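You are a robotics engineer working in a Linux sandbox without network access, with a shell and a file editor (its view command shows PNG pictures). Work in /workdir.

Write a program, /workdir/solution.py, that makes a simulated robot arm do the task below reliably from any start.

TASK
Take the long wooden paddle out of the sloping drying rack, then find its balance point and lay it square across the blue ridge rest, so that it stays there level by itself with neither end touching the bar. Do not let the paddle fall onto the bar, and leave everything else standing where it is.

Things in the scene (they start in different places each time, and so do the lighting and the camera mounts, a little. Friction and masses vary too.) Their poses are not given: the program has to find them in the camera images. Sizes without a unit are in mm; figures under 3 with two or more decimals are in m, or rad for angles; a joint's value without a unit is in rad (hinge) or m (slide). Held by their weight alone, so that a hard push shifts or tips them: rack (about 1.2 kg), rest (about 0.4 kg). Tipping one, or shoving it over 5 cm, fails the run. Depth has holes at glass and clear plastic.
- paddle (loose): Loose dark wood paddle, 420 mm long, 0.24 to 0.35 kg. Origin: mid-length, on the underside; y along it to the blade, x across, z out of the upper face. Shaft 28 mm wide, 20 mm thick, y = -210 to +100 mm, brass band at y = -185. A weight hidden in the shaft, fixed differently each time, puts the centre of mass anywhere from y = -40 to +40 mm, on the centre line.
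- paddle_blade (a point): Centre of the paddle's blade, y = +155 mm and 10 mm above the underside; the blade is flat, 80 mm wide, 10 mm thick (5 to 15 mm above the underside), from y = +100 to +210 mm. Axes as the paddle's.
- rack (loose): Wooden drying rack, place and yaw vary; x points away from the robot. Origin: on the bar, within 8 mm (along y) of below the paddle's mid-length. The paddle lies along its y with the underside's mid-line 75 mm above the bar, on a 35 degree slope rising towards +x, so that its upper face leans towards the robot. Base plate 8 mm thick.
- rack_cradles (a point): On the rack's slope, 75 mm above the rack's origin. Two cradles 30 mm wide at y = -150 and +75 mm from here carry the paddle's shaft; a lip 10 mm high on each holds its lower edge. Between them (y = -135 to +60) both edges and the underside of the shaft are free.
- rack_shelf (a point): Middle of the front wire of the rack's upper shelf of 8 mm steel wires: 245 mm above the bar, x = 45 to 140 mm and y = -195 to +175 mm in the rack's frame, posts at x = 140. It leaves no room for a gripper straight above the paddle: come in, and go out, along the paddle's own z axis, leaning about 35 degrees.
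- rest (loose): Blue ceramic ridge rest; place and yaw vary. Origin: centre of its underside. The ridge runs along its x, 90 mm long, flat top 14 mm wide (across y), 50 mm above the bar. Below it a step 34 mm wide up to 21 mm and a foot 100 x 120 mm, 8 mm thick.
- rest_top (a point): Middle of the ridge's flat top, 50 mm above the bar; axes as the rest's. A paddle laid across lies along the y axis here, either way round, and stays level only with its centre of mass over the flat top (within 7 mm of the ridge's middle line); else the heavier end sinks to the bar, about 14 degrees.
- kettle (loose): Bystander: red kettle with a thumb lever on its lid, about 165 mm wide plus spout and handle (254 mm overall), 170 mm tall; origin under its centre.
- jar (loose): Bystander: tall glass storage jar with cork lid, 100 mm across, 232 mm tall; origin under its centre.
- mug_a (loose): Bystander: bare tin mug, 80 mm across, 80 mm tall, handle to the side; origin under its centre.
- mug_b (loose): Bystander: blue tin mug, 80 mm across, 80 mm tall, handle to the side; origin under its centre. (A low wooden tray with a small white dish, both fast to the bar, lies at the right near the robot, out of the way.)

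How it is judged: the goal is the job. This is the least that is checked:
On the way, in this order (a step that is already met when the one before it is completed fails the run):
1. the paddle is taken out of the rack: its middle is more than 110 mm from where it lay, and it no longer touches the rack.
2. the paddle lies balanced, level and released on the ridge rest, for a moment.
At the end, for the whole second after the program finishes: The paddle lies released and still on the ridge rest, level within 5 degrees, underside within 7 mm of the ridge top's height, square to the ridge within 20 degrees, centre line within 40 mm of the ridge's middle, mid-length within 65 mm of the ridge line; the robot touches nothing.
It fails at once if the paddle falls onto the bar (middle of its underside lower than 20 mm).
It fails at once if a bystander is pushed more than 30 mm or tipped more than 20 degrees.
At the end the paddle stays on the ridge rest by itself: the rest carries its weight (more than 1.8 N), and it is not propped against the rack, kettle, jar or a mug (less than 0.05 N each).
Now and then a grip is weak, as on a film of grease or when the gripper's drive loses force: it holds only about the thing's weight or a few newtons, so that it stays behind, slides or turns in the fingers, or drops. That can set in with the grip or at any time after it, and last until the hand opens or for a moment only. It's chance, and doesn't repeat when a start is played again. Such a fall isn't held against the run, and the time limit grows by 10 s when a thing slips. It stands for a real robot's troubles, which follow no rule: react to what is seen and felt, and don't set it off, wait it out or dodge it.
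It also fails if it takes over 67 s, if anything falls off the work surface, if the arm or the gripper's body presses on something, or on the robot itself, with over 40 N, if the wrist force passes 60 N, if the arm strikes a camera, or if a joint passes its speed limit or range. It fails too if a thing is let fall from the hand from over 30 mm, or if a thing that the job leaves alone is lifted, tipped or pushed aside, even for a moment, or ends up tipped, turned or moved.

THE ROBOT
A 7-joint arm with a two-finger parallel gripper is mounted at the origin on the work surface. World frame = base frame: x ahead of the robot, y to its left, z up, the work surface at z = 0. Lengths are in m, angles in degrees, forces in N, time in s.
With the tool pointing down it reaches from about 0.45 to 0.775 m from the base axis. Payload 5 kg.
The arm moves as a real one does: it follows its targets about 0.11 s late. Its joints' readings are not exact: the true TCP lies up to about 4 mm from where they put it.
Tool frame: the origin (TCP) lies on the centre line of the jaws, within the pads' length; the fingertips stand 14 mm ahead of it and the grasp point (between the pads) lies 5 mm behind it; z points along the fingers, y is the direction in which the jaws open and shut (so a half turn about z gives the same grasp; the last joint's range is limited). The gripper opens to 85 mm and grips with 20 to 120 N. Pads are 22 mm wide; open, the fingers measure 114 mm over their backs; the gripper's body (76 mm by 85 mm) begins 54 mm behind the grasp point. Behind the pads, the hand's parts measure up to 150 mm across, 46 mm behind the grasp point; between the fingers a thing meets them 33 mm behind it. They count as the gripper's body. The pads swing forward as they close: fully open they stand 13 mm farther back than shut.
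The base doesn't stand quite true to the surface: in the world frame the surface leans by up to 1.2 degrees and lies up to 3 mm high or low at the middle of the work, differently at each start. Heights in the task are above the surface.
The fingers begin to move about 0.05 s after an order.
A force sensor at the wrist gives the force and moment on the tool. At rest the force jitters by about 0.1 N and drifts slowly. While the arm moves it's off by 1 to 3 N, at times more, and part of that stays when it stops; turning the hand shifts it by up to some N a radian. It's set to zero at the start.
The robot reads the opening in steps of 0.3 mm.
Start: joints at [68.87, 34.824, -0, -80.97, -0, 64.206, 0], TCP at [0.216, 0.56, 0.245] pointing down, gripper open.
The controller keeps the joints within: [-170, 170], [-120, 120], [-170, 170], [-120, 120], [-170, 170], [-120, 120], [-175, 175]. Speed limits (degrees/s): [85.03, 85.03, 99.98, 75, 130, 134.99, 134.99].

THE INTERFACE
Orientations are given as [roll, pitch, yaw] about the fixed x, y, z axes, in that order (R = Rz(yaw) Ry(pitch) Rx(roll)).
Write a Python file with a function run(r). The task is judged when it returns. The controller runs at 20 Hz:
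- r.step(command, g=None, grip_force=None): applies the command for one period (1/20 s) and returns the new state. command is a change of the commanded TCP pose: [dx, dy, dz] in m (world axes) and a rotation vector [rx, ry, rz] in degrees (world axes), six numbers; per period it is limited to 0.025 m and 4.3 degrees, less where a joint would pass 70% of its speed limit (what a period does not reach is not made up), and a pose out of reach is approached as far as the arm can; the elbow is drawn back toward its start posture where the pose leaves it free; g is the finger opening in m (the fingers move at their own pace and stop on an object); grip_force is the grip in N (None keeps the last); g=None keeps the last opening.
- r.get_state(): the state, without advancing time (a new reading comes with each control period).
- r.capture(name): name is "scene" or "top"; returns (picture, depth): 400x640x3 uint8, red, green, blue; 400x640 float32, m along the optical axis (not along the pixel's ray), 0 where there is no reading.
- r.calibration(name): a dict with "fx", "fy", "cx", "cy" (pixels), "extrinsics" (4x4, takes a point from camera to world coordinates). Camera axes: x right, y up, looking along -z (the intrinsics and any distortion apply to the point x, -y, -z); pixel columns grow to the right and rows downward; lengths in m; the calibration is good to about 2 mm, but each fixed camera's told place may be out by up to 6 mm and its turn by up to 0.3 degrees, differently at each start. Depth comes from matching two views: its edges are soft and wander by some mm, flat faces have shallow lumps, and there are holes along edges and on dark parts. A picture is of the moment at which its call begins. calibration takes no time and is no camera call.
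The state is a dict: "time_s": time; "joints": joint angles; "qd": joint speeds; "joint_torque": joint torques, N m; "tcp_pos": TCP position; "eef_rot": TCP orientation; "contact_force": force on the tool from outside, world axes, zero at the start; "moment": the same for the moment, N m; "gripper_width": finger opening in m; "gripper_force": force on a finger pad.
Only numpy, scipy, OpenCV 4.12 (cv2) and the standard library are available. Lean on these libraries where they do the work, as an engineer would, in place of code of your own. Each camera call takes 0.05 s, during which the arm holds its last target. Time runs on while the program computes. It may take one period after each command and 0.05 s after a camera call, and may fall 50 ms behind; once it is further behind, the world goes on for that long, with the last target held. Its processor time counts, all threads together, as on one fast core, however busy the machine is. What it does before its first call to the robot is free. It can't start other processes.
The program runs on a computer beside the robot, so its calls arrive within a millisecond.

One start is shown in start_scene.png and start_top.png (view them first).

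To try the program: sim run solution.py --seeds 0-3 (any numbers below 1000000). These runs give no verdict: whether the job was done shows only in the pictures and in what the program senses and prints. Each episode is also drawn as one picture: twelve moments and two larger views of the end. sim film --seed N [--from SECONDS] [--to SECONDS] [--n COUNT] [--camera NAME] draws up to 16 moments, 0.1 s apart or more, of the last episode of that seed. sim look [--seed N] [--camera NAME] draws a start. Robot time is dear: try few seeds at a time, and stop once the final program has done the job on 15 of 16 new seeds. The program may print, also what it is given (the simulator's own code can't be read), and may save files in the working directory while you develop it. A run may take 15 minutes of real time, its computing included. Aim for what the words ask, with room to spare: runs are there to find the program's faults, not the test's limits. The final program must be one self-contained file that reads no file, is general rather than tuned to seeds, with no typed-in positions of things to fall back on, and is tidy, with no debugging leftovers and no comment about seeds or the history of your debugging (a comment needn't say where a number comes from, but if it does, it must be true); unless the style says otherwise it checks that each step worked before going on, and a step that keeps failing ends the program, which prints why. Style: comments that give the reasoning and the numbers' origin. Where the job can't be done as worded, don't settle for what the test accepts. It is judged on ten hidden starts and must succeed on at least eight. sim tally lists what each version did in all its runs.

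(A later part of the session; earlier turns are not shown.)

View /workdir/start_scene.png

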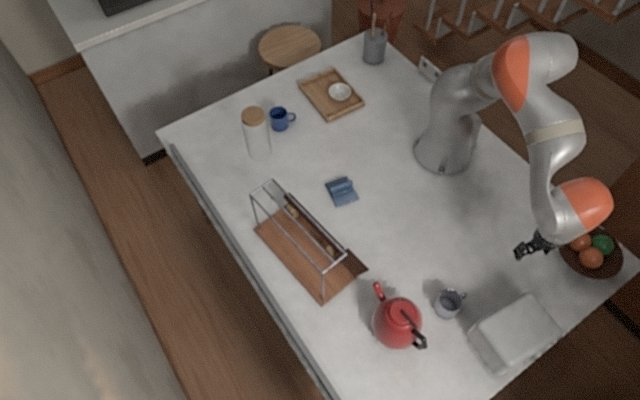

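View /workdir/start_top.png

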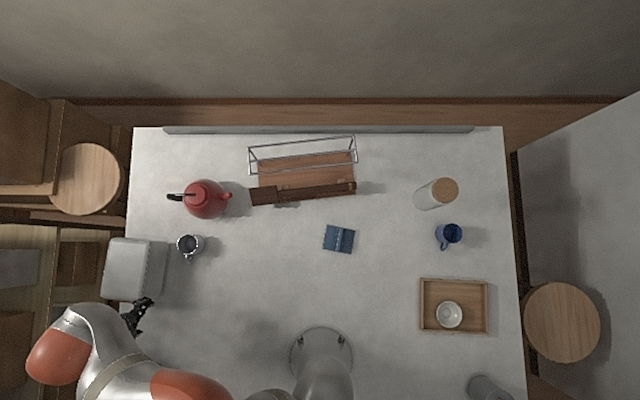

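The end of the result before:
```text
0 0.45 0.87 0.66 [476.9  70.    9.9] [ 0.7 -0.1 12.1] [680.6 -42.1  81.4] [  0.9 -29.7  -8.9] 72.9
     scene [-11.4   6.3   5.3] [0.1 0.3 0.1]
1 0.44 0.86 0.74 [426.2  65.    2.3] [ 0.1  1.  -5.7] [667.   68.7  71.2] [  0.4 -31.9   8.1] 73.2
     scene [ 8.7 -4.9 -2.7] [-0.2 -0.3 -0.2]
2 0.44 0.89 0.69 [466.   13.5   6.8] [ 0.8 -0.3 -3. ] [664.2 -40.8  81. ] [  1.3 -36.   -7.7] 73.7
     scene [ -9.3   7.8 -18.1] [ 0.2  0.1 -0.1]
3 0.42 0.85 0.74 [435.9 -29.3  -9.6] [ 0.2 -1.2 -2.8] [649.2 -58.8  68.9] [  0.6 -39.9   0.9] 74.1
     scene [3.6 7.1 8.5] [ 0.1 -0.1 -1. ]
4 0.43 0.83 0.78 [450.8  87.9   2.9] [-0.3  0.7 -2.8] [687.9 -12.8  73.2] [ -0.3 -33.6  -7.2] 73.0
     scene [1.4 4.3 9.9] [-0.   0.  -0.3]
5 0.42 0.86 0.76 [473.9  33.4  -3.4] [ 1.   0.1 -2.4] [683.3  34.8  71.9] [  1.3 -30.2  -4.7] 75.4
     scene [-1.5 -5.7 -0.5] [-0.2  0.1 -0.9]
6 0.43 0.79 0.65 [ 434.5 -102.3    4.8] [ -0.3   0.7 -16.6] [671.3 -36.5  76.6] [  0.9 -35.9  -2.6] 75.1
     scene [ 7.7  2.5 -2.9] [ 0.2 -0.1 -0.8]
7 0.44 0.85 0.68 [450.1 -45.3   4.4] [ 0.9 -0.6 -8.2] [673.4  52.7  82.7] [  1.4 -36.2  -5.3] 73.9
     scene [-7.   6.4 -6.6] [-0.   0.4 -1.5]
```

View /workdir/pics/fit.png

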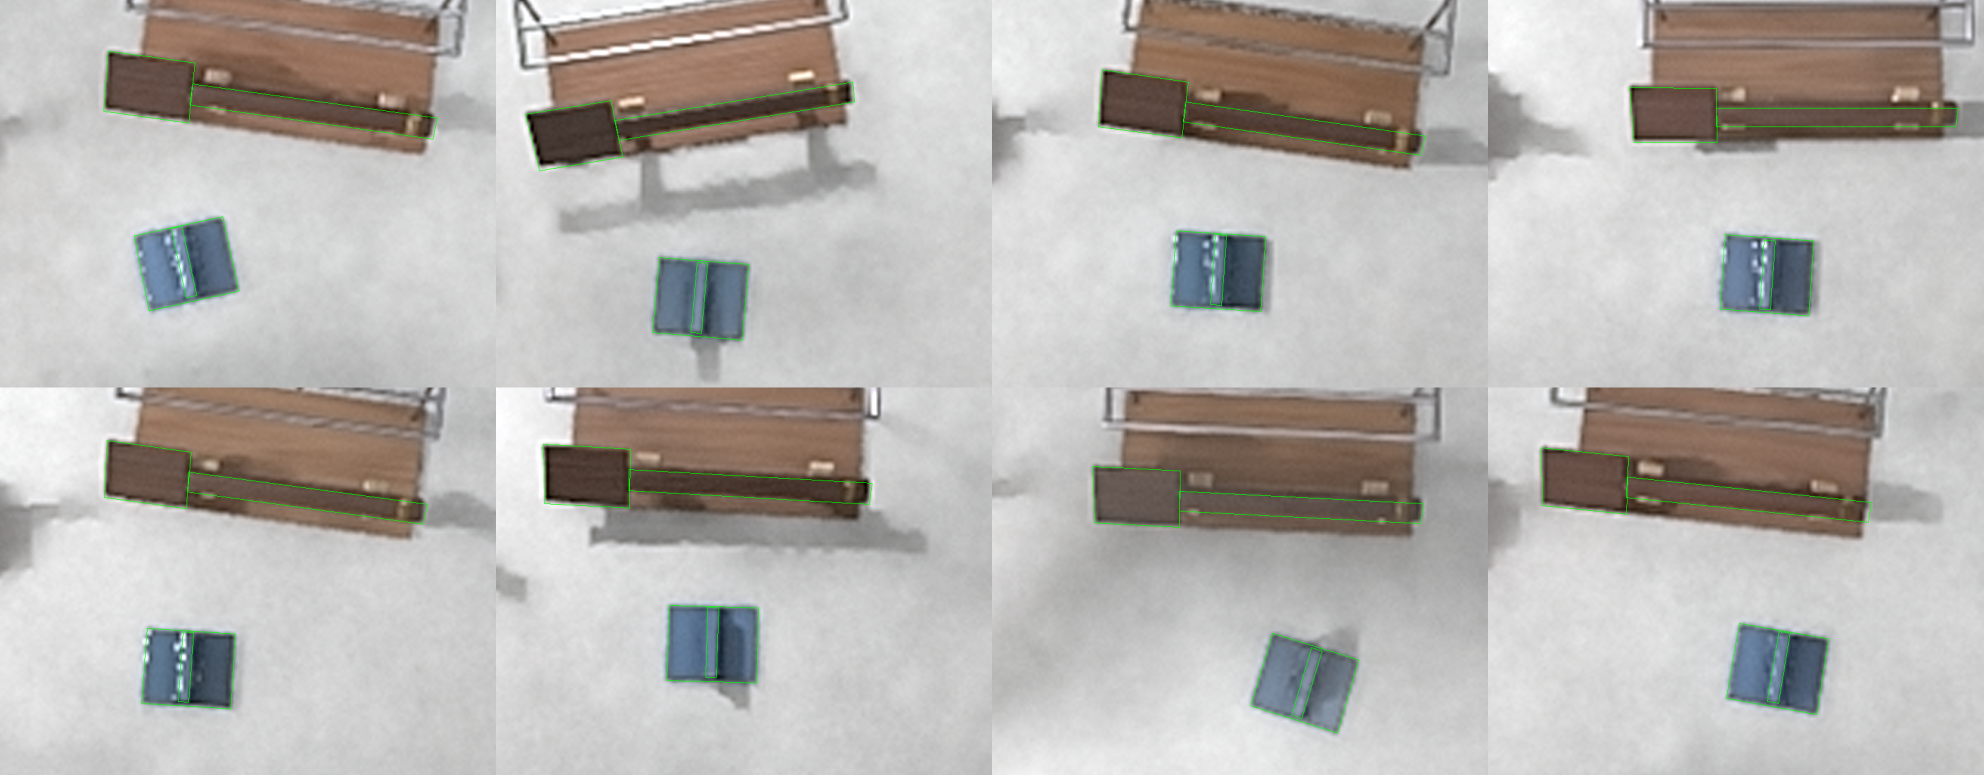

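```bash
cd /workdir; cat > exp_tail.py <<'E'

import pickle
DT=0.05
class Arm:
    def __init__(s,r):
        s.r=r;s.state=r.get_state();s.target=s.pose;s.log=[];s.tag=''
    @property
    def pose(s): return Pose(s.state['tcp_pos'],Rotation.from_euler('xyz',s.state['eef_rot'],degrees=True).as_matrix())
    @property
    def wrench(s): return np.r_[s.state['contact_force'],s.state['moment']]
    def step(s,t=None,g=None,f=None):
        t=t or s.target
        s.state=s.r.step(np.r_[t.p-s.target.p,Rotation.from_matrix(t.R@s.target.R.T).as_rotvec(degrees=True)],g,f);s.target=t
        s.log.append((s.tag,s.state,t.p,t.R))
    def move(s,goal,v=.25,w=45):
        a=s.target;d=goal.p-a.p;rv=Rotation.from_matrix(goal.R@a.R.T).as_rotvec()
        L=np.linalg.norm(d);T=max(1.57*L/v,1.57*np.degrees(np.linalg.norm(rv))/w,np.sqrt(4.93*L/.6),.3);n=int(np.ceil(T/DT))
        for k in range(1,n+1):
            u=.5-.5*np.cos(np.pi*k/n);s.step(a.shifted(u*d).turned(u*rv))
    def hold(s,T,tag=''):
        s.tag=tag;W=[]
        for _ in range(int(T/DT)): s.step();W.append(s.wrench)
        s.tag='';return np.mean(W[len(W)//2:],0)
    def touch(s,d,v,F,L):
        s.tag='touch';w0=s.hold(.4,'pre');s.tag='touch'
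        for _ in range(int(L/v/DT)):
            s.step(s.target.shifted(d*v*DT))
            if -(s.wrench-w0)[:3]@d>F: return
def tool(P,y,z):
    return Pose(P.to_world([0,y,z+.014]),np.column_stack([P.R[:,1],P.R[:,0],-P.R[:,2]]))
def run(r):
    v=View(r);w=View(r,'scene',3);R=v.find_rest();P=v.find_paddle();off=(w.find_rest().p-R.p)*.4
    R=R.shifted(off);P=P.shifted(off)
    y=unit(P.R[:,1]-v.normal*(v.normal@P.R[:,1]));P=Pose(P.p,axes(y,v.normal)).turned(-np.radians(35)*y)
    a=Arm(r);a.step(g=0,f=20);n=P.R[:,2]
    try:
        a.move(tool(R,0,.25),.35);a.move(tool(R,0,.08));a.hold(1.5,'empty')
        a.move(tool(P,0,.12));a.move(tool(P,0,.035));a.touch(-n,.008,1.5,.03);top=a.pose.p;a.hold(.3,'top')
        a.move(Pose(top+n*.003,a.target.R));a.step(g=.06);a.hold(.7,'open');a.move(Pose(top-n*.017,a.target.R));a.hold(1,'tare')
        a.step(g=0,f=20);a.hold(1.2,'close');a.step(g=0,f=60);a.hold(.6,'firm')
        a.move(a.target.shifted(n*.015),.03);a.hold(1.5,'weigh')
        a.move(a.target.shifted(n*.1));a.move(tool(R,0,.13));a.move(tool(R,0,.08));a.hold(1.5,'loaded')
        for t in (3,-3,0):
            a.move(tool(R,0,.066).turned(np.radians(t)*R.R[:,0]));a.hold(.6,'t%d'%t)
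            a.touch(-UP,.006,1.5,.03);a.hold(1,'press');a.move(a.target.shifted(UP*.004));a.hold(1,'off')
    finally:
        pickle.dump((a.log,R.p,R.R,P.p,P.R),open('data/log%d.pkl'%int(v.camera.p[0]*1e6),'wb'))
E
cat vis.py exp_tail.py > exp.py; sim run exp.py --seeds 0; cat > pl.py <<'E'
import pickle,sys,numpy as np
np.set_printoptions(precision=2,suppress=True,linewidth=200,floatmode='fixed')
L=pickle.load(open(sys.argv[1],'rb'))[0]
a,b,k=(float(sys.argv[2]),float(sys.argv[3]),int(sys.argv[4]))
for tag,s,p,R in L[::k]:
    if a<=s['time_s']<=b: print('%.2f %-6s'%(s['time_s'],tag),*('%.1f'%x for x in s['tcp_pos']*1e3),'|',*('%.1f'%x for x in (p-s['tcp_pos'])*1e3),'|',*('%.2f'%x for x in s['contact_force']),'|',*('%.0f'%x for x in s['moment']*1e3),'| %.1f %.0f'%(s['gripper_width']*1e3,s['gripper_force']))
E
python3 pl.py data/log423275.pkl 0 99 3
```

```text
seed 0: ran (44.82 s, 0.42 s of it while the program computed)
  peaks (forces smoothed over 0.04 s; joint_speed as a share of its limit): {'wrist_N': 32.93, 'joint_speed': 0.48}
seed 0 drawn, picture: /workdir/pics/film_9_0.png
1 run
0.87        216.3 559.6 245.3 | -0.0 -0.0 0.0 | -0.00 -0.01 -0.09 | 3 -4 1 | 85.5 0
1.02        216.8 558.7 245.4 | 1.8 -3.4 0.2 | -0.15 0.80 -0.19 | 38 18 -7 | 66.3 0
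1.17        220.6 551.2 245.8 | 4.7 -8.8 0.6 | -0.26 0.80 -0.49 | 46 28 -3 | 43.9 0
1.32        228.8 535.5 246.8 | 7.4 -14.1 0.9 | -1.52 0.85 -0.46 | 49 31 -4 | 20.1 0
1.47        241.3 512.0 248.3 | 9.7 -18.8 1.2 | -0.42 0.72 -0.41 | 41 32 -3 | 0.3 0
1.62        257.4 481.5 250.3 | 11.7 -22.9 1.4 | -0.98 1.59 0.50 | 30 32 3 | 0.0 0
1.77        276.5 445.0 252.6 | 13.3 -26.1 1.6 | -1.08 2.23 -0.74 | 22 25 1 | 0.0 0
1.92        298.0 404.0 255.1 | 14.5 -28.4 1.7 | 0.24 0.37 0.50 | 24 29 2 | 0.0 0
2.07        321.2 359.8 257.9 | 15.1 -29.8 1.8 | -0.48 -0.34 -0.33 | 6 30 -0 | 0.0 0
2.22        345.2 314.0 260.8 | 15.2 -30.1 1.8 | -1.98 -0.70 0.52 | -4 32 7 | 0.0 0
2.37        369.1 268.2 263.7 | 14.8 -29.3 1.7 | -1.50 0.13 -0.35 | -13 32 4 | 0.0 0
2.52        392.1 224.0 266.4 | 13.9 -27.5 1.7 | -1.82 -0.68 -0.39 | -25 31 2 | 0.0 0
2.67        413.4 183.1 268.9 | 12.5 -24.7 1.5 | -0.93 -0.38 -0.23 | -34 33 1 | 0.0 0
2.82        432.3 146.8 271.2 | 10.7 -21.0 1.3 | -0.80 -0.21 -0.08 | -43 34 2 | 0.0 0
2.97        448.1 116.4 273.1 | 8.4 -16.6 1.0 | -0.60 -0.40 0.71 | -47 34 4 | 0.0 0
3.12        460.2 93.1 274.5 | 5.9 -11.6 0.7 | -0.63 -0.74 -0.30 | -57 28 -5 | 0.0 0
3.27        468.2 77.6 275.5 | 3.2 -6.2 0.4 | -0.81 -0.97 0.47 | -57 28 7 | 0.0 0
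3.42        471.9 70.5 276.0 | 0.5 -1.0 -0.7 | -1.58 -0.84 0.53 | -57 35 1 | 0.0 0
3.57        472.5 69.6 272.3 | -0.1 0.1 -7.6 | -1.51 -0.72 1.21 | -20 60 2 | 0.0 0
3.72        472.5 69.8 257.5 | -0.2 0.1 -14.7 | -1.84 -0.40 1.21 | -21 56 4 | 0.0 0
3.87        472.6 70.1 232.6 | -0.2 0.2 -19.6 | -0.89 0.10 0.45 | -17 55 5 | 0.0 0
4.02        472.6 70.5 201.4 | -0.2 0.2 -21.5 | -1.84 0.69 0.67 | -9 54 1 | 0.0 0
4.17        472.5 70.9 168.6 | -0.1 0.1 -20.1 | -1.59 -1.40 -0.20 | -19 55 2 | 0.0 0
4.32        472.4 71.2 139.3 | -0.1 0.2 -15.7 | -1.37 -0.12 -0.72 | -23 53 0 | 0.0 0
4.47        472.3 71.4 117.8 | 0.1 0.1 -8.9 | -1.58 0.55 -1.70 | -21 54 1 | 0.0 0
4.62 empty  472.2 71.5 107.4 | 0.2 0.0 -1.4 | -1.58 -0.27 -1.03 | -25 51 4 | 0.0 0
4.77 empty  472.3 71.6 106.1 | 0.0 -0.0 -0.0 | -1.66 -0.19 -0.03 | -20 54 5 | 0.0 0
4.92 empty  472.3 71.6 106.0 | 0.0 -0.0 0.0 | -1.49 -0.01 0.12 | -21 51 6 | 0.0 0
5.07 empty  472.4 71.6 106.0 | -0.0 -0.0 -0.0 | -1.61 -0.14 0.08 | -18 54 3 | 0.0 0
5.22 empty  472.4 71.6 106.1 | -0.0 -0.0 -0.0 | -1.56 -0.13 0.12 | -16 55 6 | 0.0 0
5.37 empty  472.4 71.6 106.0 | -0.0 -0.1 -0.0 | -1.44 -0.09 0.11 | -9 55 6 | 0.0 0
5.52 empty  472.4 71.5 106.0 | -0.0 0.0 -0.0 | -1.64 -0.15 0.07 | -17 49 7 | 0.0 0
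5.67 empty  472.4 71.6 106.1 | -0.0 0.0 -0.0 | -1.58 -0.09 0.18 | -19 51 3 | 0.0 0
5.82 empty  472.3 71.6 106.0 | 0.0 -0.0 0.0 | -1.47 -0.03 0.12 | -20 50 8 | 0.0 0
5.97 empty  472.3 71.6 106.0 | 0.0 -0.0 0.0 | -1.59 -0.17 0.17 | -20 50 8 | 0.0 0
6.12        472.4 71.6 106.1 | 0.4 -0.3 0.2 | -1.65 0.03 -0.01 | -14 60 6 | 0.0 0
6.27        474.3 70.1 107.4 | 3.9 -3.2 2.7 | -2.29 0.06 -0.39 | -0 82 2 | 0.0 0
6.42        482.1 63.9 112.6 | 7.7 -6.2 5.4 | -2.53 0.62 -0.89 | 1 126 8 | 0.0 0
6.57        495.5 53.4 121.8 | 10.8 -8.7 7.5 | -2.51 -0.75 -0.50 | 2 185 14 | 0.0 0
6.72        513.2 39.6 133.9 | 12.7 -10.3 8.9 | -0.45 -0.59 0.92 | -0 272 6 | 0.0 0
6.87        533.3 23.7 147.6 | 13.3 -10.7 9.3 | -0.74 -0.07 1.38 | 3 366 3 | 0.0 0
7.02        553.7 7.6 161.6 | 12.5 -10.0 8.8 | -1.04 -0.30 0.49 | 13 440 -2 | 0.0 0
7.17        572.3 -7.1 174.4 | 10.4 -8.3 7.3 | -0.45 0.89 1.55 | 29 520 -8 | 0.0 0
7.32        587.0 -18.8 184.5 | 7.2 -5.8 5.1 | 0.08 0.14 0.11 | 42 578 -0 | 0.0 0
7.47        596.5 -26.4 191.1 | 3.3 -2.6 2.3 | -0.56 0.15 -0.02 | 52 605 -6 | 0.0 0
7.62        600.1 -29.2 193.2 | 1.7 -0.3 -1.9 | -0.69 0.13 0.36 | 73 636 8 | 0.0 0
7.77        604.4 -29.7 187.7 | 5.3 -0.8 -8.0 | -1.29 0.43 0.87 | 87 641 13 | 0.0 0
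7.92        614.1 -31.0 173.8 | 8.0 -1.1 -11.8 | -0.93 1.42 1.08 | 83 653 11 | 0.0 0
8.07        626.8 -32.8 155.4 | 8.2 -1.2 -12.2 | -0.73 0.90 -0.31 | 77 652 11 | 0.0 0
8.22        638.7 -34.4 137.9 | 6.0 -0.8 -8.8 | -0.54 0.39 -0.50 | 78 654 6 | 0.0 0
8.37        646.3 -35.4 126.8 | 2.0 -0.3 -2.9 | -0.03 -0.67 -1.08 | 75 644 11 | 0.0 0
8.52 pre    648.2 -35.8 124.0 | 0.2 0.1 -0.1 | -0.37 0.13 -0.40 | 76 647 6 | 0.0 0
8.67 pre    648.3 -35.6 123.9 | 0.0 -0.0 -0.0 | -0.38 -0.03 -0.22 | 75 652 7 | 0.0 0
8.82 touch  648.4 -35.7 123.9 | 0.2 -0.0 -0.3 | -0.57 0.14 -0.15 | 83 653 11 | 0.0 0
8.97 touch  648.8 -35.7 123.2 | 0.5 -0.1 -0.6 | -0.59 -0.19 0.11 | 83 649 8 | 0.0 0
9.12 touch  649.5 -35.8 122.3 | 0.4 -0.1 -0.6 | -0.60 -0.15 -0.07 | 73 649 3 | 0.0 0
9.27 touch  650.2 -35.9 121.3 | 0.4 -0.1 -0.6 | -0.20 -0.01 -0.10 | 79 653 9 | 0.0 0
9.42 touch  650.8 -36.0 120.2 | 0.5 -0.1 -0.6 | -0.39 0.04 -0.01 | 81 646 8 | 0.0 0
9.57 touch  651.5 -36.1 119.3 | 0.4 -0.1 -0.6 | -0.28 -0.08 -0.10 | 81 646 13 | 0.0 0
9.72 touch  652.2 -36.2 118.3 | 0.4 -0.1 -0.6 | -0.55 -0.10 -0.34 | 82 646 1 | 0.0 0
9.87 touch  652.9 -36.2 117.3 | 0.4 -0.1 -0.6 | -0.45 -0.06 -0.26 | 78 647 12 | 0.0 0
10.02 touch  653.6 -36.4 116.3 | 0.4 -0.1 -0.6 | -0.59 0.10 -0.24 | 76 648 3 | 0.0 0
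10.17 touch  654.3 -36.4 115.3 | 0.4 -0.1 -0.6 | -0.56 0.29 -0.10 | 73 646 6 | 0.0 0
10.32 touch  655.0 -36.5 114.4 | 0.4 -0.1 -0.6 | -0.42 -0.18 -0.14 | 77 647 11 | 0.0 0
10.47 touch  655.6 -36.6 113.4 | 0.4 -0.1 -0.7 | -0.21 0.24 -0.06 | 76 645 13 | 0.0 0
10.62 touch  656.3 -36.7 112.4 | 0.4 -0.1 -0.7 | -0.27 -0.09 -0.12 | 77 646 8 | 0.0 0
10.77 touch  657.0 -36.8 111.5 | 0.4 -0.1 -0.7 | -0.59 0.01 0.07 | 78 652 9 | 0.0 0
10.92 touch  657.7 -36.9 110.4 | 0.4 -0.1 -0.6 | -0.24 -0.03 -0.05 | 80 643 12 | 0.0 0
11.07 touch  658.4 -37.0 109.5 | 0.4 -0.1 -0.7 | -0.29 0.12 -0.21 | 76 644 10 | 0.0 0
11.22 touch  659.0 -37.1 108.4 | 0.4 -0.1 -0.6 | -0.65 0.26 -0.61 | 80 649 6 | 0.0 0
11.37 touch  659.7 -37.2 107.5 | 0.5 -0.1 -0.6 | -8.38 0.87 10.27 | 55 591 -0 | 0.0 6
11.52 top    660.5 -37.2 107.4 | -0.4 -0.1 -0.5 | -6.51 0.84 13.91 | -12 -23 -3 | 0.0 8
11.67        660.6 -37.2 107.4 | -0.6 -0.0 -0.3 | -6.15 0.74 13.47 | -7 -29 8 | 0.0 7
11.82        659.5 -37.1 107.8 | -0.9 0.1 1.4 | -0.50 -0.18 -0.42 | 81 657 10 | 0.0 0
11.97        658.3 -37.0 109.6 | -0.3 0.0 0.3 | -0.40 0.08 -0.08 | 79 651 9 | 0.0 0
12.12 open   658.0 -36.9 110.0 | -0.0 -0.0 -0.0 | -0.25 0.07 -0.24 | 83 642 12 | 20.7 0
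12.27 open   658.0 -36.9 110.0 | -0.0 -0.0 -0.0 | -0.41 -0.10 -0.14 | 80 651 6 | 43.3 0
12.42 open   658.0 -36.9 110.0 | -0.0 -0.0 -0.0 | -0.34 0.04 -0.36 | 85 641 9 | 60.0 0
12.57 open   658.0 -36.9 110.0 | -0.0 0.0 -0.0 | -0.27 0.10 -0.36 | 75 644 8 | 60.0 0
12.72        658.2 -37.0 109.7 | 1.2 -0.1 -1.7 | -0.77 -0.05 0.15 | 76 642 7 | 60.0 0
12.87        661.2 -37.3 105.5 | 3.4 -0.5 -5.2 | -0.81 0.01 0.20 | 80 645 6 | 60.0 0
13.02        666.4 -38.1 97.7 | 2.6 -0.4 -3.7 | 0.24 -0.58 -0.77 | 81 645 5 | 60.0 0
13.17 tare   669.0 -38.5 93.8 | 0.3 0.0 -0.2 | -0.22 0.07 -0.32 | 74 644 10 | 60.0 0
13.32 tare   669.3 -38.4 93.5 | 0.0 -0.0 0.0 | -0.30 -0.07 -0.17 | 79 651 12 | 60.0 0
13.47 tare   669.3 -38.4 93.5 | -0.0 -0.1 -0.0 | -0.43 0.13 -0.16 | 79 647 7 | 60.0 0
13.62 tare   669.3 -38.4 93.5 | 0.0 -0.0 0.0 | -0.38 0.09 -0.16 | 77 639 9 | 60.0 0
13.77 tare   669.3 -38.4 93.6 | -0.0 -0.0 -0.0 | -0.48 0.10 -0.01 | 75 641 4 | 60.0 0
13.92 tare   669.3 -38.4 93.6 | -0.0 -0.0 -0.0 | -0.53 0.06 -0.13 | 77 651 7 | 60.0 0
14.07 tare   669.3 -38.4 93.6 | -0.0 -0.0 -0.0 | -0.41 0.10 -0.17 | 77 642 11 | 60.0 0
14.22 close  669.3 -38.4 93.6 | -0.0 -0.0 -0.0 | -0.43 0.00 -0.15 | 84 646 9 | 46.8 0
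14.37 close  669.3 -38.4 93.5 | 0.0 -0.1 0.0 | -1.40 0.11 -3.49 | 99 1202 55 | 27.6 22
14.52 close  669.2 -38.4 93.4 | 0.1 -0.0 0.1 | -0.21 0.24 -2.44 | 69 878 116 | 27.6 22
14.67 close  669.2 -38.4 93.5 | 0.1 -0.1 0.1 | -0.23 0.24 -2.21 | 77 878 128 | 27.6 22
14.82 close  669.2 -38.3 93.4 | 0.1 -0.1 0.1 | -0.20 0.34 -2.40 | 86 886 130 | 27.6 22
14.97 close  669.2 -38.4 93.4 | 0.1 -0.0 0.1 | -0.18 0.34 -2.34 | 90 882 131 | 27.6 22
15.12 close  669.2 -38.4 93.4 | 0.1 -0.0 0.2 | -0.17 0.33 -2.38 | 98 878 132 | 27.6 22
15.27 close  669.2 -38.4 93.4 | 0.1 -0.1 0.1 | -0.17 0.33 -2.27 | 94 875 135 | 27.6 22
15.42 firm   669.3 -38.4 93.5 | 0.0 -0.0 0.0 | 0.61 0.09 -1.79 | 47 652 110 | 26.7 59
15.57 firm   669.3 -38.4 93.5 | -0.0 -0.0 0.0 | 0.82 0.15 -1.77 | 43 649 115 | 26.7 59
15.72 firm   669.3 -38.4 93.5 | 0.0 -0.1 0.1 | 0.86 0.13 -1.83 | 46 654 115 | 26.7 59
15.87 firm   669.3 -38.4 93.5 | 0.0 -0.0 0.1 | 0.77 0.18 -1.76 | 42 652 103 | 26.7 59
16.02        669.2 -38.4 93.7 | -0.5 0.0 0.9 | 1.54 -0.31 -2.67 | 13 595 97 | 26.7 59
16.17        667.9 -38.2 95.4 | -1.2 0.1 1.9 | 1.22 -0.32 -2.79 | 33 669 97 | 26.7 59
16.32        665.8 -38.0 98.5 | -1.5 0.2 2.4 | 0.51 -0.00 -2.99 | 61 855 84 | 26.7 59
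16.47        663.3 -37.6 101.9 | -1.3 0.2 2.1 | -0.62 0.10 -3.05 | 134 1020 24 | 26.7 59
16.62        661.4 -37.4 104.6 | -0.5 0.1 1.2 | -0.51 0.03 -3.25 | 132 1022 13 | 26.7 59
16.77 weigh  660.7 -37.3 105.6 | 0.1 -0.1 0.2 | -0.52 0.13 -3.26 | 135 1014 12 | 26.7 59
16.92 weigh  660.6 -37.3 105.6 | 0.2 -0.1 0.2 | -0.40 0.15 -3.32 | 134 1015 11 | 26.7 59
17.07 weigh  660.6 -37.3 105.6 | 0.2 -0.0 0.2 | -0.35 0.08 -3.44 | 134 1017 10 | 26.7 59
17.22 weigh  660.6 -37.3 105.6 | 0.2 0.0 0.2 | -0.37 0.14 -3.35 | 131 1024 11 | 26.7 59
17.37 weigh  660.7 -37.3 105.7 | 0.2 -0.0 0.2 | -0.41 0.15 -3.38 | 133 1018 14 | 26.7 59
17.52 weigh  660.6 -37.2 105.7 | 0.2 -0.1 0.2 | -0.40 0.19 -3.30 | 129 1019 13 | 26.7 59
17.67 weigh  660.7 -37.3 105.7 | 0.2 -0.0 0.2 | -0.40 0.08 -3.29 | 133 1015 10 | 26.7 59
17.82 weigh  660.6 -37.3 105.6 | 0.2 -0.0 0.2 | -0.42 0.11 -3.35 | 132 1015 10 | 26.7 59
17.97 weigh  660.6 -37.2 105.6 | 0.2 -0.1 0.2 | -0.41 0.06 -3.41 | 132 1016 10 | 26.7 59
18.12 weigh  660.6 -37.3 105.6 | 0.2 -0.0 0.2 | -0.28 0.20 -3.40 | 133 1014 10 | 26.7 59
18.27        660.4 -37.3 105.9 | -1.1 0.2 2.2 | 0.04 0.03 -4.21 | 137 1024 12 | 26.7 59
18.42        656.6 -36.8 111.2 | -4.9 0.7 7.9 | -0.17 0.21 -3.91 | 133 1015 13 | 26.7 59
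18.57        647.3 -35.5 124.9 | -7.9 1.0 11.9 | -0.49 0.44 -3.37 | 131 1018 11 | 26.7 59
18.72        634.4 -33.8 143.8 | -8.9 1.1 13.2 | 0.09 0.29 -3.31 | 129 1019 7 | 26.7 59
18.87        620.9 -32.0 163.3 | -7.6 1.0 11.3 | -1.09 1.22 -3.40 | 126 1015 20 | 26.7 59
19.02        610.2 -30.5 178.8 | -4.5 0.5 6.8 | -1.01 -0.32 -2.79 | 132 1013 11 | 26.7 59
19.17        604.9 -29.8 186.7 | -1.2 0.3 1.0 | -0.70 -0.07 -2.10 | 123 990 4 | 26.7 59
19.32        601.9 -28.1 187.2 | -3.9 3.0 -0.8 | -0.24 -0.61 -3.56 | 95 971 -11 | 26.7 59
19.47        593.9 -22.1 185.2 | -7.8 6.1 -1.7 | -0.80 -0.55 -3.60 | 83 916 -8 | 26.7 59
19.62        580.1 -11.5 181.8 | -11.0 8.5 -2.4 | -0.06 0.11 -3.72 | 51 836 -7 | 26.7 59
19.77        562.0 2.4 177.4 | -13.1 10.0 -2.9 | -0.68 -0.71 -2.78 | 27 721 3 | 26.7 59
19.92        541.3 18.2 172.4 | -13.8 10.5 -3.0 | -1.21 -0.85 -2.83 | 4 591 -0 | 26.7 59
20.07        520.3 34.3 167.3 | -13.0 9.9 -2.8 | -0.77 -0.09 -4.35 | -2 433 10 | 26.7 59
20.22        501.2 49.0 162.8 | -10.8 8.2 -2.4 | -2.29 -0.01 -2.86 | 4 308 5 | 26.7 59
20.37        485.9 60.7 159.2 | -7.5 5.6 -1.7 | -1.81 -0.18 -2.89 | 9 200 8 | 26.7 59
20.52        476.1 68.2 156.8 | -3.3 2.5 -0.7 | -2.25 0.25 -3.05 | 23 119 6 | 26.7 59
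20.67        472.6 70.8 155.7 | -0.3 0.2 -2.5 | -1.40 0.14 -2.51 | -5 71 3 | 26.7 59
20.82        472.4 71.1 148.9 | -0.1 0.1 -9.0 | -1.86 -0.23 -2.17 | -21 62 1 | 26.7 59
20.97        472.4 71.3 133.5 | -0.0 0.1 -11.4 | -1.01 -0.73 -3.31 | -20 52 1 | 26.7 59
21.12        472.2 71.4 116.9 | 0.1 0.1 -8.0 | -0.78 0.24 -3.98 | -22 56 1 | 26.7 59
21.27 loaded 472.1 71.5 107.3 | 0.2 0.0 -1.3 | -1.28 0.10 -3.89 | -24 60 7 | 26.7 59
21.42 loaded 472.2 71.6 106.0 | 0.1 -0.0 0.1 | -1.56 0.15 -3.01 | -16 47 1 | 26.7 59
21.57 loaded 472.3 71.6 106.0 | 0.1 -0.0 0.1 | -1.43 0.15 -2.92 | -11 54 1 | 26.7 59
21.72 loaded 472.3 71.5 106.0 | 0.1 0.0 0.1 | -1.37 0.09 -2.99 | -13 51 4 | 26.7 59
21.87 loaded 472.3 71.6 106.0 | 0.1 -0.0 0.0 | -1.45 0.06 -2.82 | -24 53 3 | 26.7 59
22.02 loaded 472.2 71.6 105.9 | 0.1 -0.0 0.1 | -1.47 0.04 -2.94 | -16 53 1 | 26.7 59
22.17 loaded 472.3 71.6 106.0 | 0.1 -0.0 0.1 | -1.55 0.06 -2.91 | -17 55 2 | 26.7 59
22.32 loaded 472.3 71.6 106.0 | 0.1 -0.1 0.1 | -1.56 0.11 -2.81 | -18 42 -1 | 26.7 59
22.47 loaded 472.3 71.6 106.0 | 0.1 -0.0 0.1 | -1.58 0.04 -2.96 | -19 53 3 | 26.7 59
22.62 loaded 472.3 71.5 105.9 | 0.1 0.0 0.1 | -1.49 0.08 -2.91 | -18 50 2 | 26.7 59
22.77        472.3 71.6 105.9 | 0.1 -0.0 -0.6 | -1.60 0.13 -2.58 | -13 54 4 | 26.7 59
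22.92        472.3 71.7 102.7 | 0.0 -0.1 -5.2 | -1.72 0.57 -1.59 | -34 42 2 | 26.7 59
23.07        472.3 71.7 94.8 | 0.1 0.0 -2.8 | -2.05 -0.51 -2.88 | -107 30 4 | 26.7 59
23.22 t3     472.2 71.6 92.1 | 0.2 0.1 -0.0 | -1.56 0.01 -3.12 | -109 32 3 | 26.7 59
23.37 t3     472.3 71.7 92.0 | 0.1 -0.0 0.1 | -1.48 0.08 -2.74 | -110 33 -1 | 26.7 59
23.52 t3     472.3 71.8 92.0 | 0.1 -0.0 0.1 | -1.60 0.15 -2.94 | -111 30 1 | 26.7 59
23.67 pre    472.3 71.7 92.0 | 0.1 -0.0 0.1 | -1.59 0.02 -3.05 | -108 29 2 | 26.7 59
23.82 pre    472.3 71.8 92.0 | 0.1 -0.0 0.1 | -1.59 -0.01 -2.91 | -107 33 7 | 26.7 59
23.97 pre    472.3 71.7 92.0 | 0.1 -0.0 0.1 | -1.57 0.06 -2.87 | -109 36 7 | 26.7 59
24.12 touch  472.3 71.7 91.9 | 0.1 0.0 -0.4 | -1.52 0.16 -2.75 | -104 32 7 | 26.7 59
24.27 touch  472.2 71.7 91.0 | 0.1 -0.0 -0.5 | -1.38 0.01 -2.80 | -111 34 9 | 26.7 59
24.42 touch  472.3 71.7 90.1 | 0.1 -0.0 -0.5 | -1.49 -0.11 -2.66 | -116 31 3 | 26.7 59
24.57 touch  472.3 71.7 89.2 | 0.1 -0.0 -0.5 | -1.45 0.05 -2.67 | -105 29 0 | 26.7 59
24.72 touch  472.3 71.7 88.4 | 0.0 -0.0 -0.6 | -1.82 -0.06 -2.88 | -108 40 -3 | 26.7 59
24.87 touch  472.3 71.8 87.5 | 0.1 -0.0 -0.5 | -1.63 0.01 -2.80 | -112 38 8 | 26.7 59
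25.02 touch  472.3 71.7 86.6 | 0.1 -0.0 -0.5 | -1.63 -0.07 -2.78 | -118 29 6 | 26.7 59
25.17 touch  472.3 71.7 85.7 | 0.1 -0.0 -0.5 | -1.53 -0.08 -2.91 | -113 35 5 | 26.7 59
25.32 touch  472.3 71.7 84.8 | 0.1 -0.0 -0.5 | -1.58 -0.12 -2.84 | -107 35 5 | 26.7 59
25.47 touch  472.2 71.7 83.8 | 0.1 -0.0 -0.5 | -1.39 0.04 -2.91 | -109 34 6 | 26.7 59
25.62 touch  472.2 71.8 82.9 | 0.1 -0.1 -0.5 | -1.40 -0.17 -2.88 | -111 30 9 | 26.7 59
25.77 touch  472.3 71.7 82.0 | 0.1 -0.0 -0.5 | -1.45 0.01 -2.51 | -113 36 4 | 26.7 59
25.92 touch  472.2 71.7 81.2 | 0.1 -0.0 -0.5 | -1.50 0.00 -2.88 | -109 33 0 | 26.7 59
26.07 touch  472.2 71.8 80.3 | 0.1 -0.0 -0.5 | -1.55 -0.19 -2.55 | -109 34 4 | 26.7 59
26.22 touch  472.3 71.7 79.3 | 0.1 -0.0 -0.5 | -1.65 0.03 -2.92 | -117 34 5 | 26.7 59
26.37 touch  472.3 71.8 78.5 | 0.1 -0.0 -0.5 | -1.51 -0.36 -2.79 | -110 36 5 | 26.7 59
26.52 touch  472.2 71.7 77.5 | 0.1 0.0 -0.5 | -1.64 0.08 -2.81 | -113 37 7 | 26.7 59
26.67 touch  472.3 71.7 76.7 | 0.1 0.0 -0.5 | -1.53 0.05 -2.74 | -112 30 7 | 26.7 59
26.82 touch  472.3 71.7 75.8 | 0.1 -0.0 -0.5 | -1.71 -0.19 -2.88 | -114 34 5 | 26.7 59
26.97 touch  472.3 71.7 74.9 | 0.1 0.0 -0.5 | -1.69 -0.14 -2.77 | -117 31 6 | 26.7 59
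27.12 touch  472.3 71.8 74.0 | 0.1 -0.0 -0.5 | -1.30 0.07 -3.15 | -109 32 0 | 26.7 59
27.27 touch  472.2 71.7 73.1 | 0.1 -0.0 -0.5 | -2.70 0.68 4.57 | 51 335 4 | 26.7 60
27.42 press  472.3 71.8 72.8 | 0.0 -0.1 -0.3 | -6.59 0.05 20.13 | -17 1195 39 | 26.7 62
27.57 press  472.3 71.8 72.8 | 0.0 -0.1 -0.3 | -6.69 -0.05 20.29 | -20 1229 38 | 26.7 62
27.72 press  472.3 71.8 72.8 | 0.1 -0.1 -0.3 | -6.68 0.03 20.11 | -39 1236 15 | 26.7 62
27.87 press  472.3 71.8 72.9 | 0.0 -0.1 -0.3 | -6.71 -0.07 20.15 | -27 1220 44 | 26.7 62
28.02 press  472.3 71.8 72.8 | 0.0 -0.1 -0.3 | -6.36 0.25 19.96 | 11 1168 38 | 26.7 62
28.17 press  472.3 71.9 72.9 | 0.0 -0.2 -0.3 | -6.50 0.73 20.19 | 115 1194 32 | 26.7 62
28.32        472.3 71.9 72.8 | 0.0 -0.1 -0.0 | -6.54 0.63 19.41 | 89 1173 39 | 26.7 62
28.47        472.3 71.7 73.7 | 0.1 -0.0 1.8 | -1.62 -0.20 -3.26 | -126 23 10 | 26.7 59
28.62 off    472.3 71.8 76.0 | 0.1 -0.0 0.5 | -1.40 -0.01 -2.78 | -114 26 4 | 26.7 59
28.77 off    472.2 71.7 76.4 | 0.1 -0.0 0.1 | -1.44 -0.06 -2.88 | -107 25 4 | 26.7 59
28.92 off    472.2 71.8 76.5 | 0.1 -0.1 0.1 | -1.44 -0.06 -2.97 | -113 26 4 | 26.7 59
29.07 off    472.2 71.7 76.4 | 0.1 -0.0 0.1 | -1.43 -0.07 -2.88 | -113 25 2 | 26.7 59
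29.22 off    472.2 71.7 76.5 | 0.1 0.0 0.1 | -1.32 0.01 -3.09 | -115 26 9 | 26.7 59
29.37 off    472.2 71.7 76.4 | 0.1 0.0 0.1 | -1.38 0.03 -2.90 | -108 32 2 | 26.7 59
29.52 off    472.3 71.7 76.5 | 0.1 -0.0 0.1 | -1.44 0.14 -2.89 | -113 29 3 | 26.7 59
29.67        472.3 71.6 76.8 | 0.1 0.1 2.1 | -1.30 -0.51 -4.04 | -123 24 6 | 26.7 59
29.82        472.2 71.5 81.6 | 0.2 0.2 5.7 | -1.40 0.50 -3.33 | -59 41 2 | 26.7 59
29.97        472.3 71.8 89.4 | 0.1 -0.1 2.7 | -1.21 1.24 -2.55 | 67 66 5 | 26.7 59
30.12 t-3    472.2 71.9 91.8 | 0.1 -0.2 0.2 | -1.50 -0.05 -2.89 | 72 65 -4 | 26.7 59
30.27 t-3    472.3 71.8 92.0 | 0.1 -0.1 0.1 | -1.37 -0.04 -3.16 | 70 71 5 | 26.7 59
30.42 t-3    472.3 71.7 92.0 | 0.1 0.0 0.1 | -1.36 -0.10 -3.14 | 70 62 3 | 26.7 59
30.57 pre    472.3 71.7 92.0 | 0.1 -0.0 0.1 | -1.46 -0.09 -3.12 | 69 65 1 | 26.7 59
30.72 pre    472.3 71.7 92.0 | 0.1 0.0 0.1 | -1.48 0.01 -3.14 | 70 66 4 | 26.7 59
30.87 pre    472.3 71.7 92.0 | 0.1 -0.0 0.1 | -1.39 -0.08 -3.08 | 73 66 1 | 26.7 59
31.02 touch  472.3 71.8 91.9 | 0.0 -0.0 -0.4 | -1.46 -0.03 -3.08 | 67 68 3 | 26.7 59
31.17 touch  472.2 71.7 91.1 | 0.1 0.0 -0.5 | -1.44 -0.08 -3.09 | 75 64 -0 | 26.7 59
31.32 touch  472.2 71.7 90.2 | 0.1 -0.0 -0.5 | -1.25 -0.06 -3.21 | 72 61 1 | 26.7 59
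31.47 touch  472.2 71.7 89.2 | 0.1 -0.0 -0.5 | -1.65 0.04 -2.98 | 66 60 -4 | 26.7 59
31.62 touch  472.2 71.7 88.3 | 0.1 -0.0 -0.5 | -1.53 -0.11 -3.01 | 70 66 2 | 26.7 59
31.77 touch  472.3 71.7 87.4 | 0.1 0.0 -0.5 | -1.39 0.16 -3.05 | 71 68 -2 | 26.7 59
31.92 touch  472.2 71.7 86.5 | 0.1 -0.0 -0.5 | -1.54 -0.03 -3.17 | 72 70 -2 | 26.7 59
32.07 touch  472.3 71.7 85.7 | 0.0 -0.0 -0.5 | -1.42 0.07 -3.04 | 70 72 1 | 26.7 59
32.22 touch  472.3 71.8 84.7 | 0.1 -0.0 -0.5 | -1.39 -0.07 -3.08 | 67 66 -3 | 26.7 59
32.37 touch  472.2 71.7 83.8 | 0.1 -0.0 -0.5 | -1.63 -0.04 -2.92 | 73 74 -2 | 26.7 59
32.52 touch  472.3 71.7 83.0 | 0.1 0.0 -0.5 | -1.51 0.04 -3.19 | 77 70 -3 | 26.7 59
32.67 touch  472.3 71.8 82.1 | 0.1 -0.0 -0.5 | -1.44 -0.24 -3.13 | 71 71 1 | 26.7 59
32.82 touch  472.2 71.8 81.1 | 0.1 -0.0 -0.5 | -1.47 -0.15 -2.87 | 70 71 3 | 26.7 59
32.97 touch  472.2 71.7 80.3 | 0.1 0.0 -0.5 | -1.55 -0.20 -3.07 | 69 76 3 | 26.7 59
33.12 touch  472.2 71.8 79.3 | 0.1 -0.1 -0.5 | -1.39 0.14 -2.98 | 69 75 2 | 26.7 59
33.27 touch  472.3 71.7 78.5 | 0.1 -0.0 -0.5 | -1.19 -0.03 -2.92 | 67 73 -4 | 26.7 59
33.42 touch  472.3 71.7 77.6 | 0.1 -0.0 -0.5 | -1.49 -0.11 -3.00 | 66 69 0 | 26.7 59
33.57 touch  472.2 71.7 76.7 | 0.1 -0.0 -0.5 | -1.41 -0.03 -2.96 | 75 68 -3 | 26.7 59
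33.72 touch  472.2 71.7 75.7 | 0.1 -0.0 -0.5 | -1.40 0.02 -3.14 | 73 67 1 | 26.7 59
33.87 touch  472.3 71.7 74.9 | 0.1 -0.0 -0.5 | -1.40 -0.04 -3.06 | 73 72 -3 | 26.7 59
34.02 touch  472.2 71.7 74.0 | 0.1 -0.0 -0.5 | -1.65 -0.10 -2.87 | 68 73 -3 | 26.7 59
34.17 touch  472.2 71.7 73.0 | 0.1 0.0 -0.5 | -1.62 -0.19 -3.21 | 74 70 2 | 26.7 59
34.32 press  472.3 71.8 72.5 | 0.1 -0.0 -0.3 | -5.85 -0.63 17.43 | -195 1015 -46 | 26.7 62
34.47 press  472.3 71.7 72.5 | 0.0 -0.0 -0.3 | -6.30 -0.66 18.44 | -222 1121 -52 | 26.7 62
34.62 press  472.3 71.7 72.5 | 0.0 -0.0 -0.3 | -6.35 -0.59 18.41 | -209 1132 -32 | 26.7 62
34.77 press  472.3 71.7 72.5 | 0.0 -0.0 -0.3 | -6.38 -0.55 18.44 | -220 1122 -44 | 26.7 62
34.92 press  472.3 71.8 72.5 | 0.0 -0.0 -0.3 | -6.33 -0.66 18.49 | -225 1117 -46 | 26.7 62
35.07 press  472.3 71.7 72.5 | 0.0 -0.0 -0.3 | -6.36 -0.66 18.46 | -207 1129 -27 | 26.7 62
35.22 press  472.3 71.7 72.5 | 0.0 -0.0 -0.3 | -6.44 -0.62 18.39 | -216 1129 -42 | 26.7 62
35.37        472.3 71.7 72.8 | 0.1 0.0 1.4 | -1.33 0.07 -3.12 | 75 67 -14 | 26.7 59
35.52        472.3 71.8 75.1 | 0.1 -0.1 1.1 | -1.49 -0.19 -2.77 | 61 68 -3 | 26.7 59
35.67 off    472.3 71.7 76.1 | 0.1 -0.0 0.1 | -1.51 -0.15 -3.04 | 72 70 2 | 26.7 59
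35.82 off    472.2 71.7 76.2 | 0.1 0.0 0.1 | -1.56 -0.11 -3.21 | 68 72 1 | 26.7 59
35.97 off    472.2 71.7 76.2 | 0.1 -0.0 0.1 | -1.47 -0.15 -3.24 | 65 67 -2 | 26.7 59
36.12 off    472.3 71.7 76.2 | 0.1 -0.0 0.1 | -1.52 -0.12 -3.14 | 68 72 -0 | 26.7 59
36.27 off    472.3 71.7 76.2 | 0.1 0.0 0.1 | -1.55 -0.14 -3.02 | 63 75 -1 | 26.7 59
36.42 off    472.3 71.7 76.2 | 0.1 -0.0 0.1 | -1.56 -0.03 -3.17 | 67 71 1 | 26.7 59
36.57        472.2 71.8 76.2 | 0.1 -0.0 0.7 | -1.55 0.10 -3.41 | 76 70 6 | 26.7 59
36.72        472.2 71.8 79.0 | 0.2 -0.1 5.1 | -1.73 0.10 -4.07 | 62 71 -2 | 26.7 59
36.87        472.3 71.7 87.0 | 0.1 -0.0 4.4 | -1.91 -0.59 -2.38 | 2 48 -3 | 26.7 59
37.02 t0     472.4 71.6 91.6 | -0.0 0.1 0.4 | -1.06 -0.27 -2.65 | -23 47 -1 | 26.7 59
37.17 t0     472.3 71.7 92.0 | 0.0 0.0 0.1 | -1.50 -0.04 -3.06 | -20 46 9 | 26.7 59
37.32 t0     472.3 71.7 92.0 | 0.1 0.0 0.1 | -1.43 -0.10 -3.17 | -21 51 1 | 26.7 59
37.47 t0     472.3 71.7 92.0 | 0.1 -0.0 0.1 | -1.46 0.03 -3.04 | -27 51 8 | 26.7 59
37.62 pre    472.2 71.7 91.9 | 0.1 0.0 0.1 | -1.42 -0.10 -3.13 | -26 52 4 | 26.7 59
37.77 pre    472.3 71.7 92.0 | 0.1 0.0 0.1 | -1.59 -0.15 -3.12 | -23 52 1 | 26.7 59
37.92 touch  472.3 71.7 92.0 | 0.1 0.0 -0.2 | -1.52 -0.09 -2.93 | -20 42 2 | 26.7 59
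38.07 touch  472.2 71.8 91.3 | 0.1 -0.0 -0.5 | -1.52 0.06 -2.95 | -25 50 3 | 26.7 59
38.22 touch  472.2 71.7 90.4 | 0.1 -0.0 -0.5 | -1.44 -0.29 -2.97 | -26 49 1 | 26.7 59
38.37 touch  472.2 71.7 89.5 | 0.1 -0.0 -0.5 | -1.30 -0.29 -2.95 | -27 45 9 | 26.7 59
38.52 touch  472.3 71.7 88.7 | 0.1 0.0 -0.5 | -1.46 -0.18 -2.96 | -24 45 2 | 26.7 59
38.67 touch  472.2 71.7 87.8 | 0.1 -0.0 -0.5 | -1.51 -0.02 -3.15 | -20 50 1 | 26.7 59
38.82 touch  472.2 71.8 86.8 | 0.1 -0.0 -0.5 | -1.41 0.15 -3.07 | -27 48 3 | 26.7 59
38.97 touch  472.3 71.7 86.0 | 0.1 -0.0 -0.5 | -1.30 0.12 -3.04 | -22 46 2 | 26.7 59
39.12 touch  472.3 71.7 85.1 | 0.1 0.0 -0.5 | -1.50 0.11 -3.06 | -20 55 2 | 26.7 59
39.27 touch  472.3 71.7 84.2 | 0.1 -0.0 -0.5 | -1.56 0.14 -3.22 | -16 52 5 | 26.7 59
39.42 touch  472.2 71.7 83.2 | 0.1 0.0 -0.5 | -1.59 -0.02 -2.93 | -15 51 3 | 26.7 59
39.57 touch  472.2 71.8 82.3 | 0.1 -0.0 -0.5 | -1.60 0.10 -3.01 | -17 52 -3 | 26.7 59
39.72 touch  472.2 71.7 81.4 | 0.1 -0.0 -0.5 | -1.36 -0.03 -2.93 | -18 49 2 | 26.7 59
39.87 touch  472.3 71.7 80.6 | 0.1 0.0 -0.5 | -1.47 -0.03 -2.89 | -12 58 4 | 26.7 59
40.02 touch  472.3 71.7 79.6 | 0.1 -0.0 -0.5 | -1.49 0.05 -2.98 | -18 46 -3 | 26.7 59
40.17 touch  472.2 71.7 78.8 | 0.1 -0.0 -0.5 | -1.41 0.16 -2.91 | -19 50 1 | 26.7 59
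40.32 touch  472.2 71.7 77.8 | 0.1 -0.0 -0.5 | -1.53 0.02 -2.93 | -24 52 5 | 26.7 59
40.47 touch  472.2 71.7 76.9 | 0.1 0.0 -0.5 | -1.32 0.17 -2.97 | -16 44 4 | 26.7 59
40.62 touch  472.3 71.7 76.1 | 0.1 0.0 -0.5 | -1.47 0.15 -2.99 | -16 47 -5 | 26.7 59
40.77 touch  472.2 71.7 75.1 | 0.1 0.0 -0.5 | -1.55 0.04 -2.91 | -21 58 2 | 26.7 59
40.92 touch  472.3 71.8 74.3 | 0.1 -0.0 -0.5 | -1.42 0.13 -2.95 | -14 56 2 | 26.7 59
41.07 touch  472.2 71.7 73.4 | 0.1 0.0 -0.5 | -1.56 -0.06 -2.81 | -18 56 3 | 26.7 59
41.22 touch  472.3 71.8 72.6 | 0.1 -0.0 -0.6 | -5.10 0.07 15.01 | -50 864 -1 | 26.7 61
41.37 press  472.3 71.7 72.4 | 0.0 -0.0 -0.5 | -9.60 -0.59 31.78 | -208 1845 -8 | 26.7 63
41.52 press  472.3 71.8 72.4 | 0.0 -0.1 -0.5 | -9.63 -0.57 31.96 | -206 1876 -11 | 26.7 63
41.67 press  472.3 71.8 72.4 | 0.1 -0.0 -0.5 | -9.59 -0.61 31.97 | -210 1882 -5 | 26.7 63
41.82 press  472.3 71.8 72.4 | 0.0 -0.1 -0.5 | -9.70 -0.70 31.94 | -216 1878 -2 | 26.7 63
41.97 press  472.3 71.8 72.4 | 0.1 -0.1 -0.5 | -9.63 -0.67 32.02 | -205 1883 -9 | 26.7 63
42.12 press  472.3 71.8 72.4 | 0.0 -0.1 -0.5 | -9.67 -0.62 31.96 | -216 1878 -13 | 26.7 63
42.27        472.3 71.8 72.4 | 0.0 -0.1 -0.2 | -9.47 -0.60 31.20 | -214 1848 -4 | 26.7 63
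42.42        472.3 71.7 73.2 | 0.0 -0.0 1.8 | -1.61 -0.04 -3.53 | -24 43 -1 | 26.7 59
42.57 off    472.2 71.8 75.4 | 0.1 -0.0 0.5 | -1.76 -0.17 -2.66 | -23 49 3 | 26.7 59
42.72 off    472.2 71.7 75.9 | 0.1 -0.0 0.1 | -1.45 -0.04 -2.95 | -21 58 3 | 26.7 59
42.87 off    472.2 71.7 75.9 | 0.1 -0.0 0.1 | -1.36 0.01 -2.96 | -26 51 6 | 26.7 59
43.02 off    472.2 71.7 75.9 | 0.1 -0.0 0.0 | -1.52 0.01 -3.01 | -18 52 3 | 26.7 59
43.17 off    472.2 71.7 75.9 | 0.1 -0.0 0.1 | -1.39 -0.05 -2.99 | -24 47 0 | 26.7 59
43.32 off    472.3 71.7 75.9 | 0.1 -0.0 0.1 | -1.50 0.02 -2.99 | -15 49 0 | 26.7 59
43.47 off    472.2 71.7 75.9 | 0.1 -0.0 0.1 | -1.38 0.05 -3.07 | -22 48 -1 | 26.7 59
```

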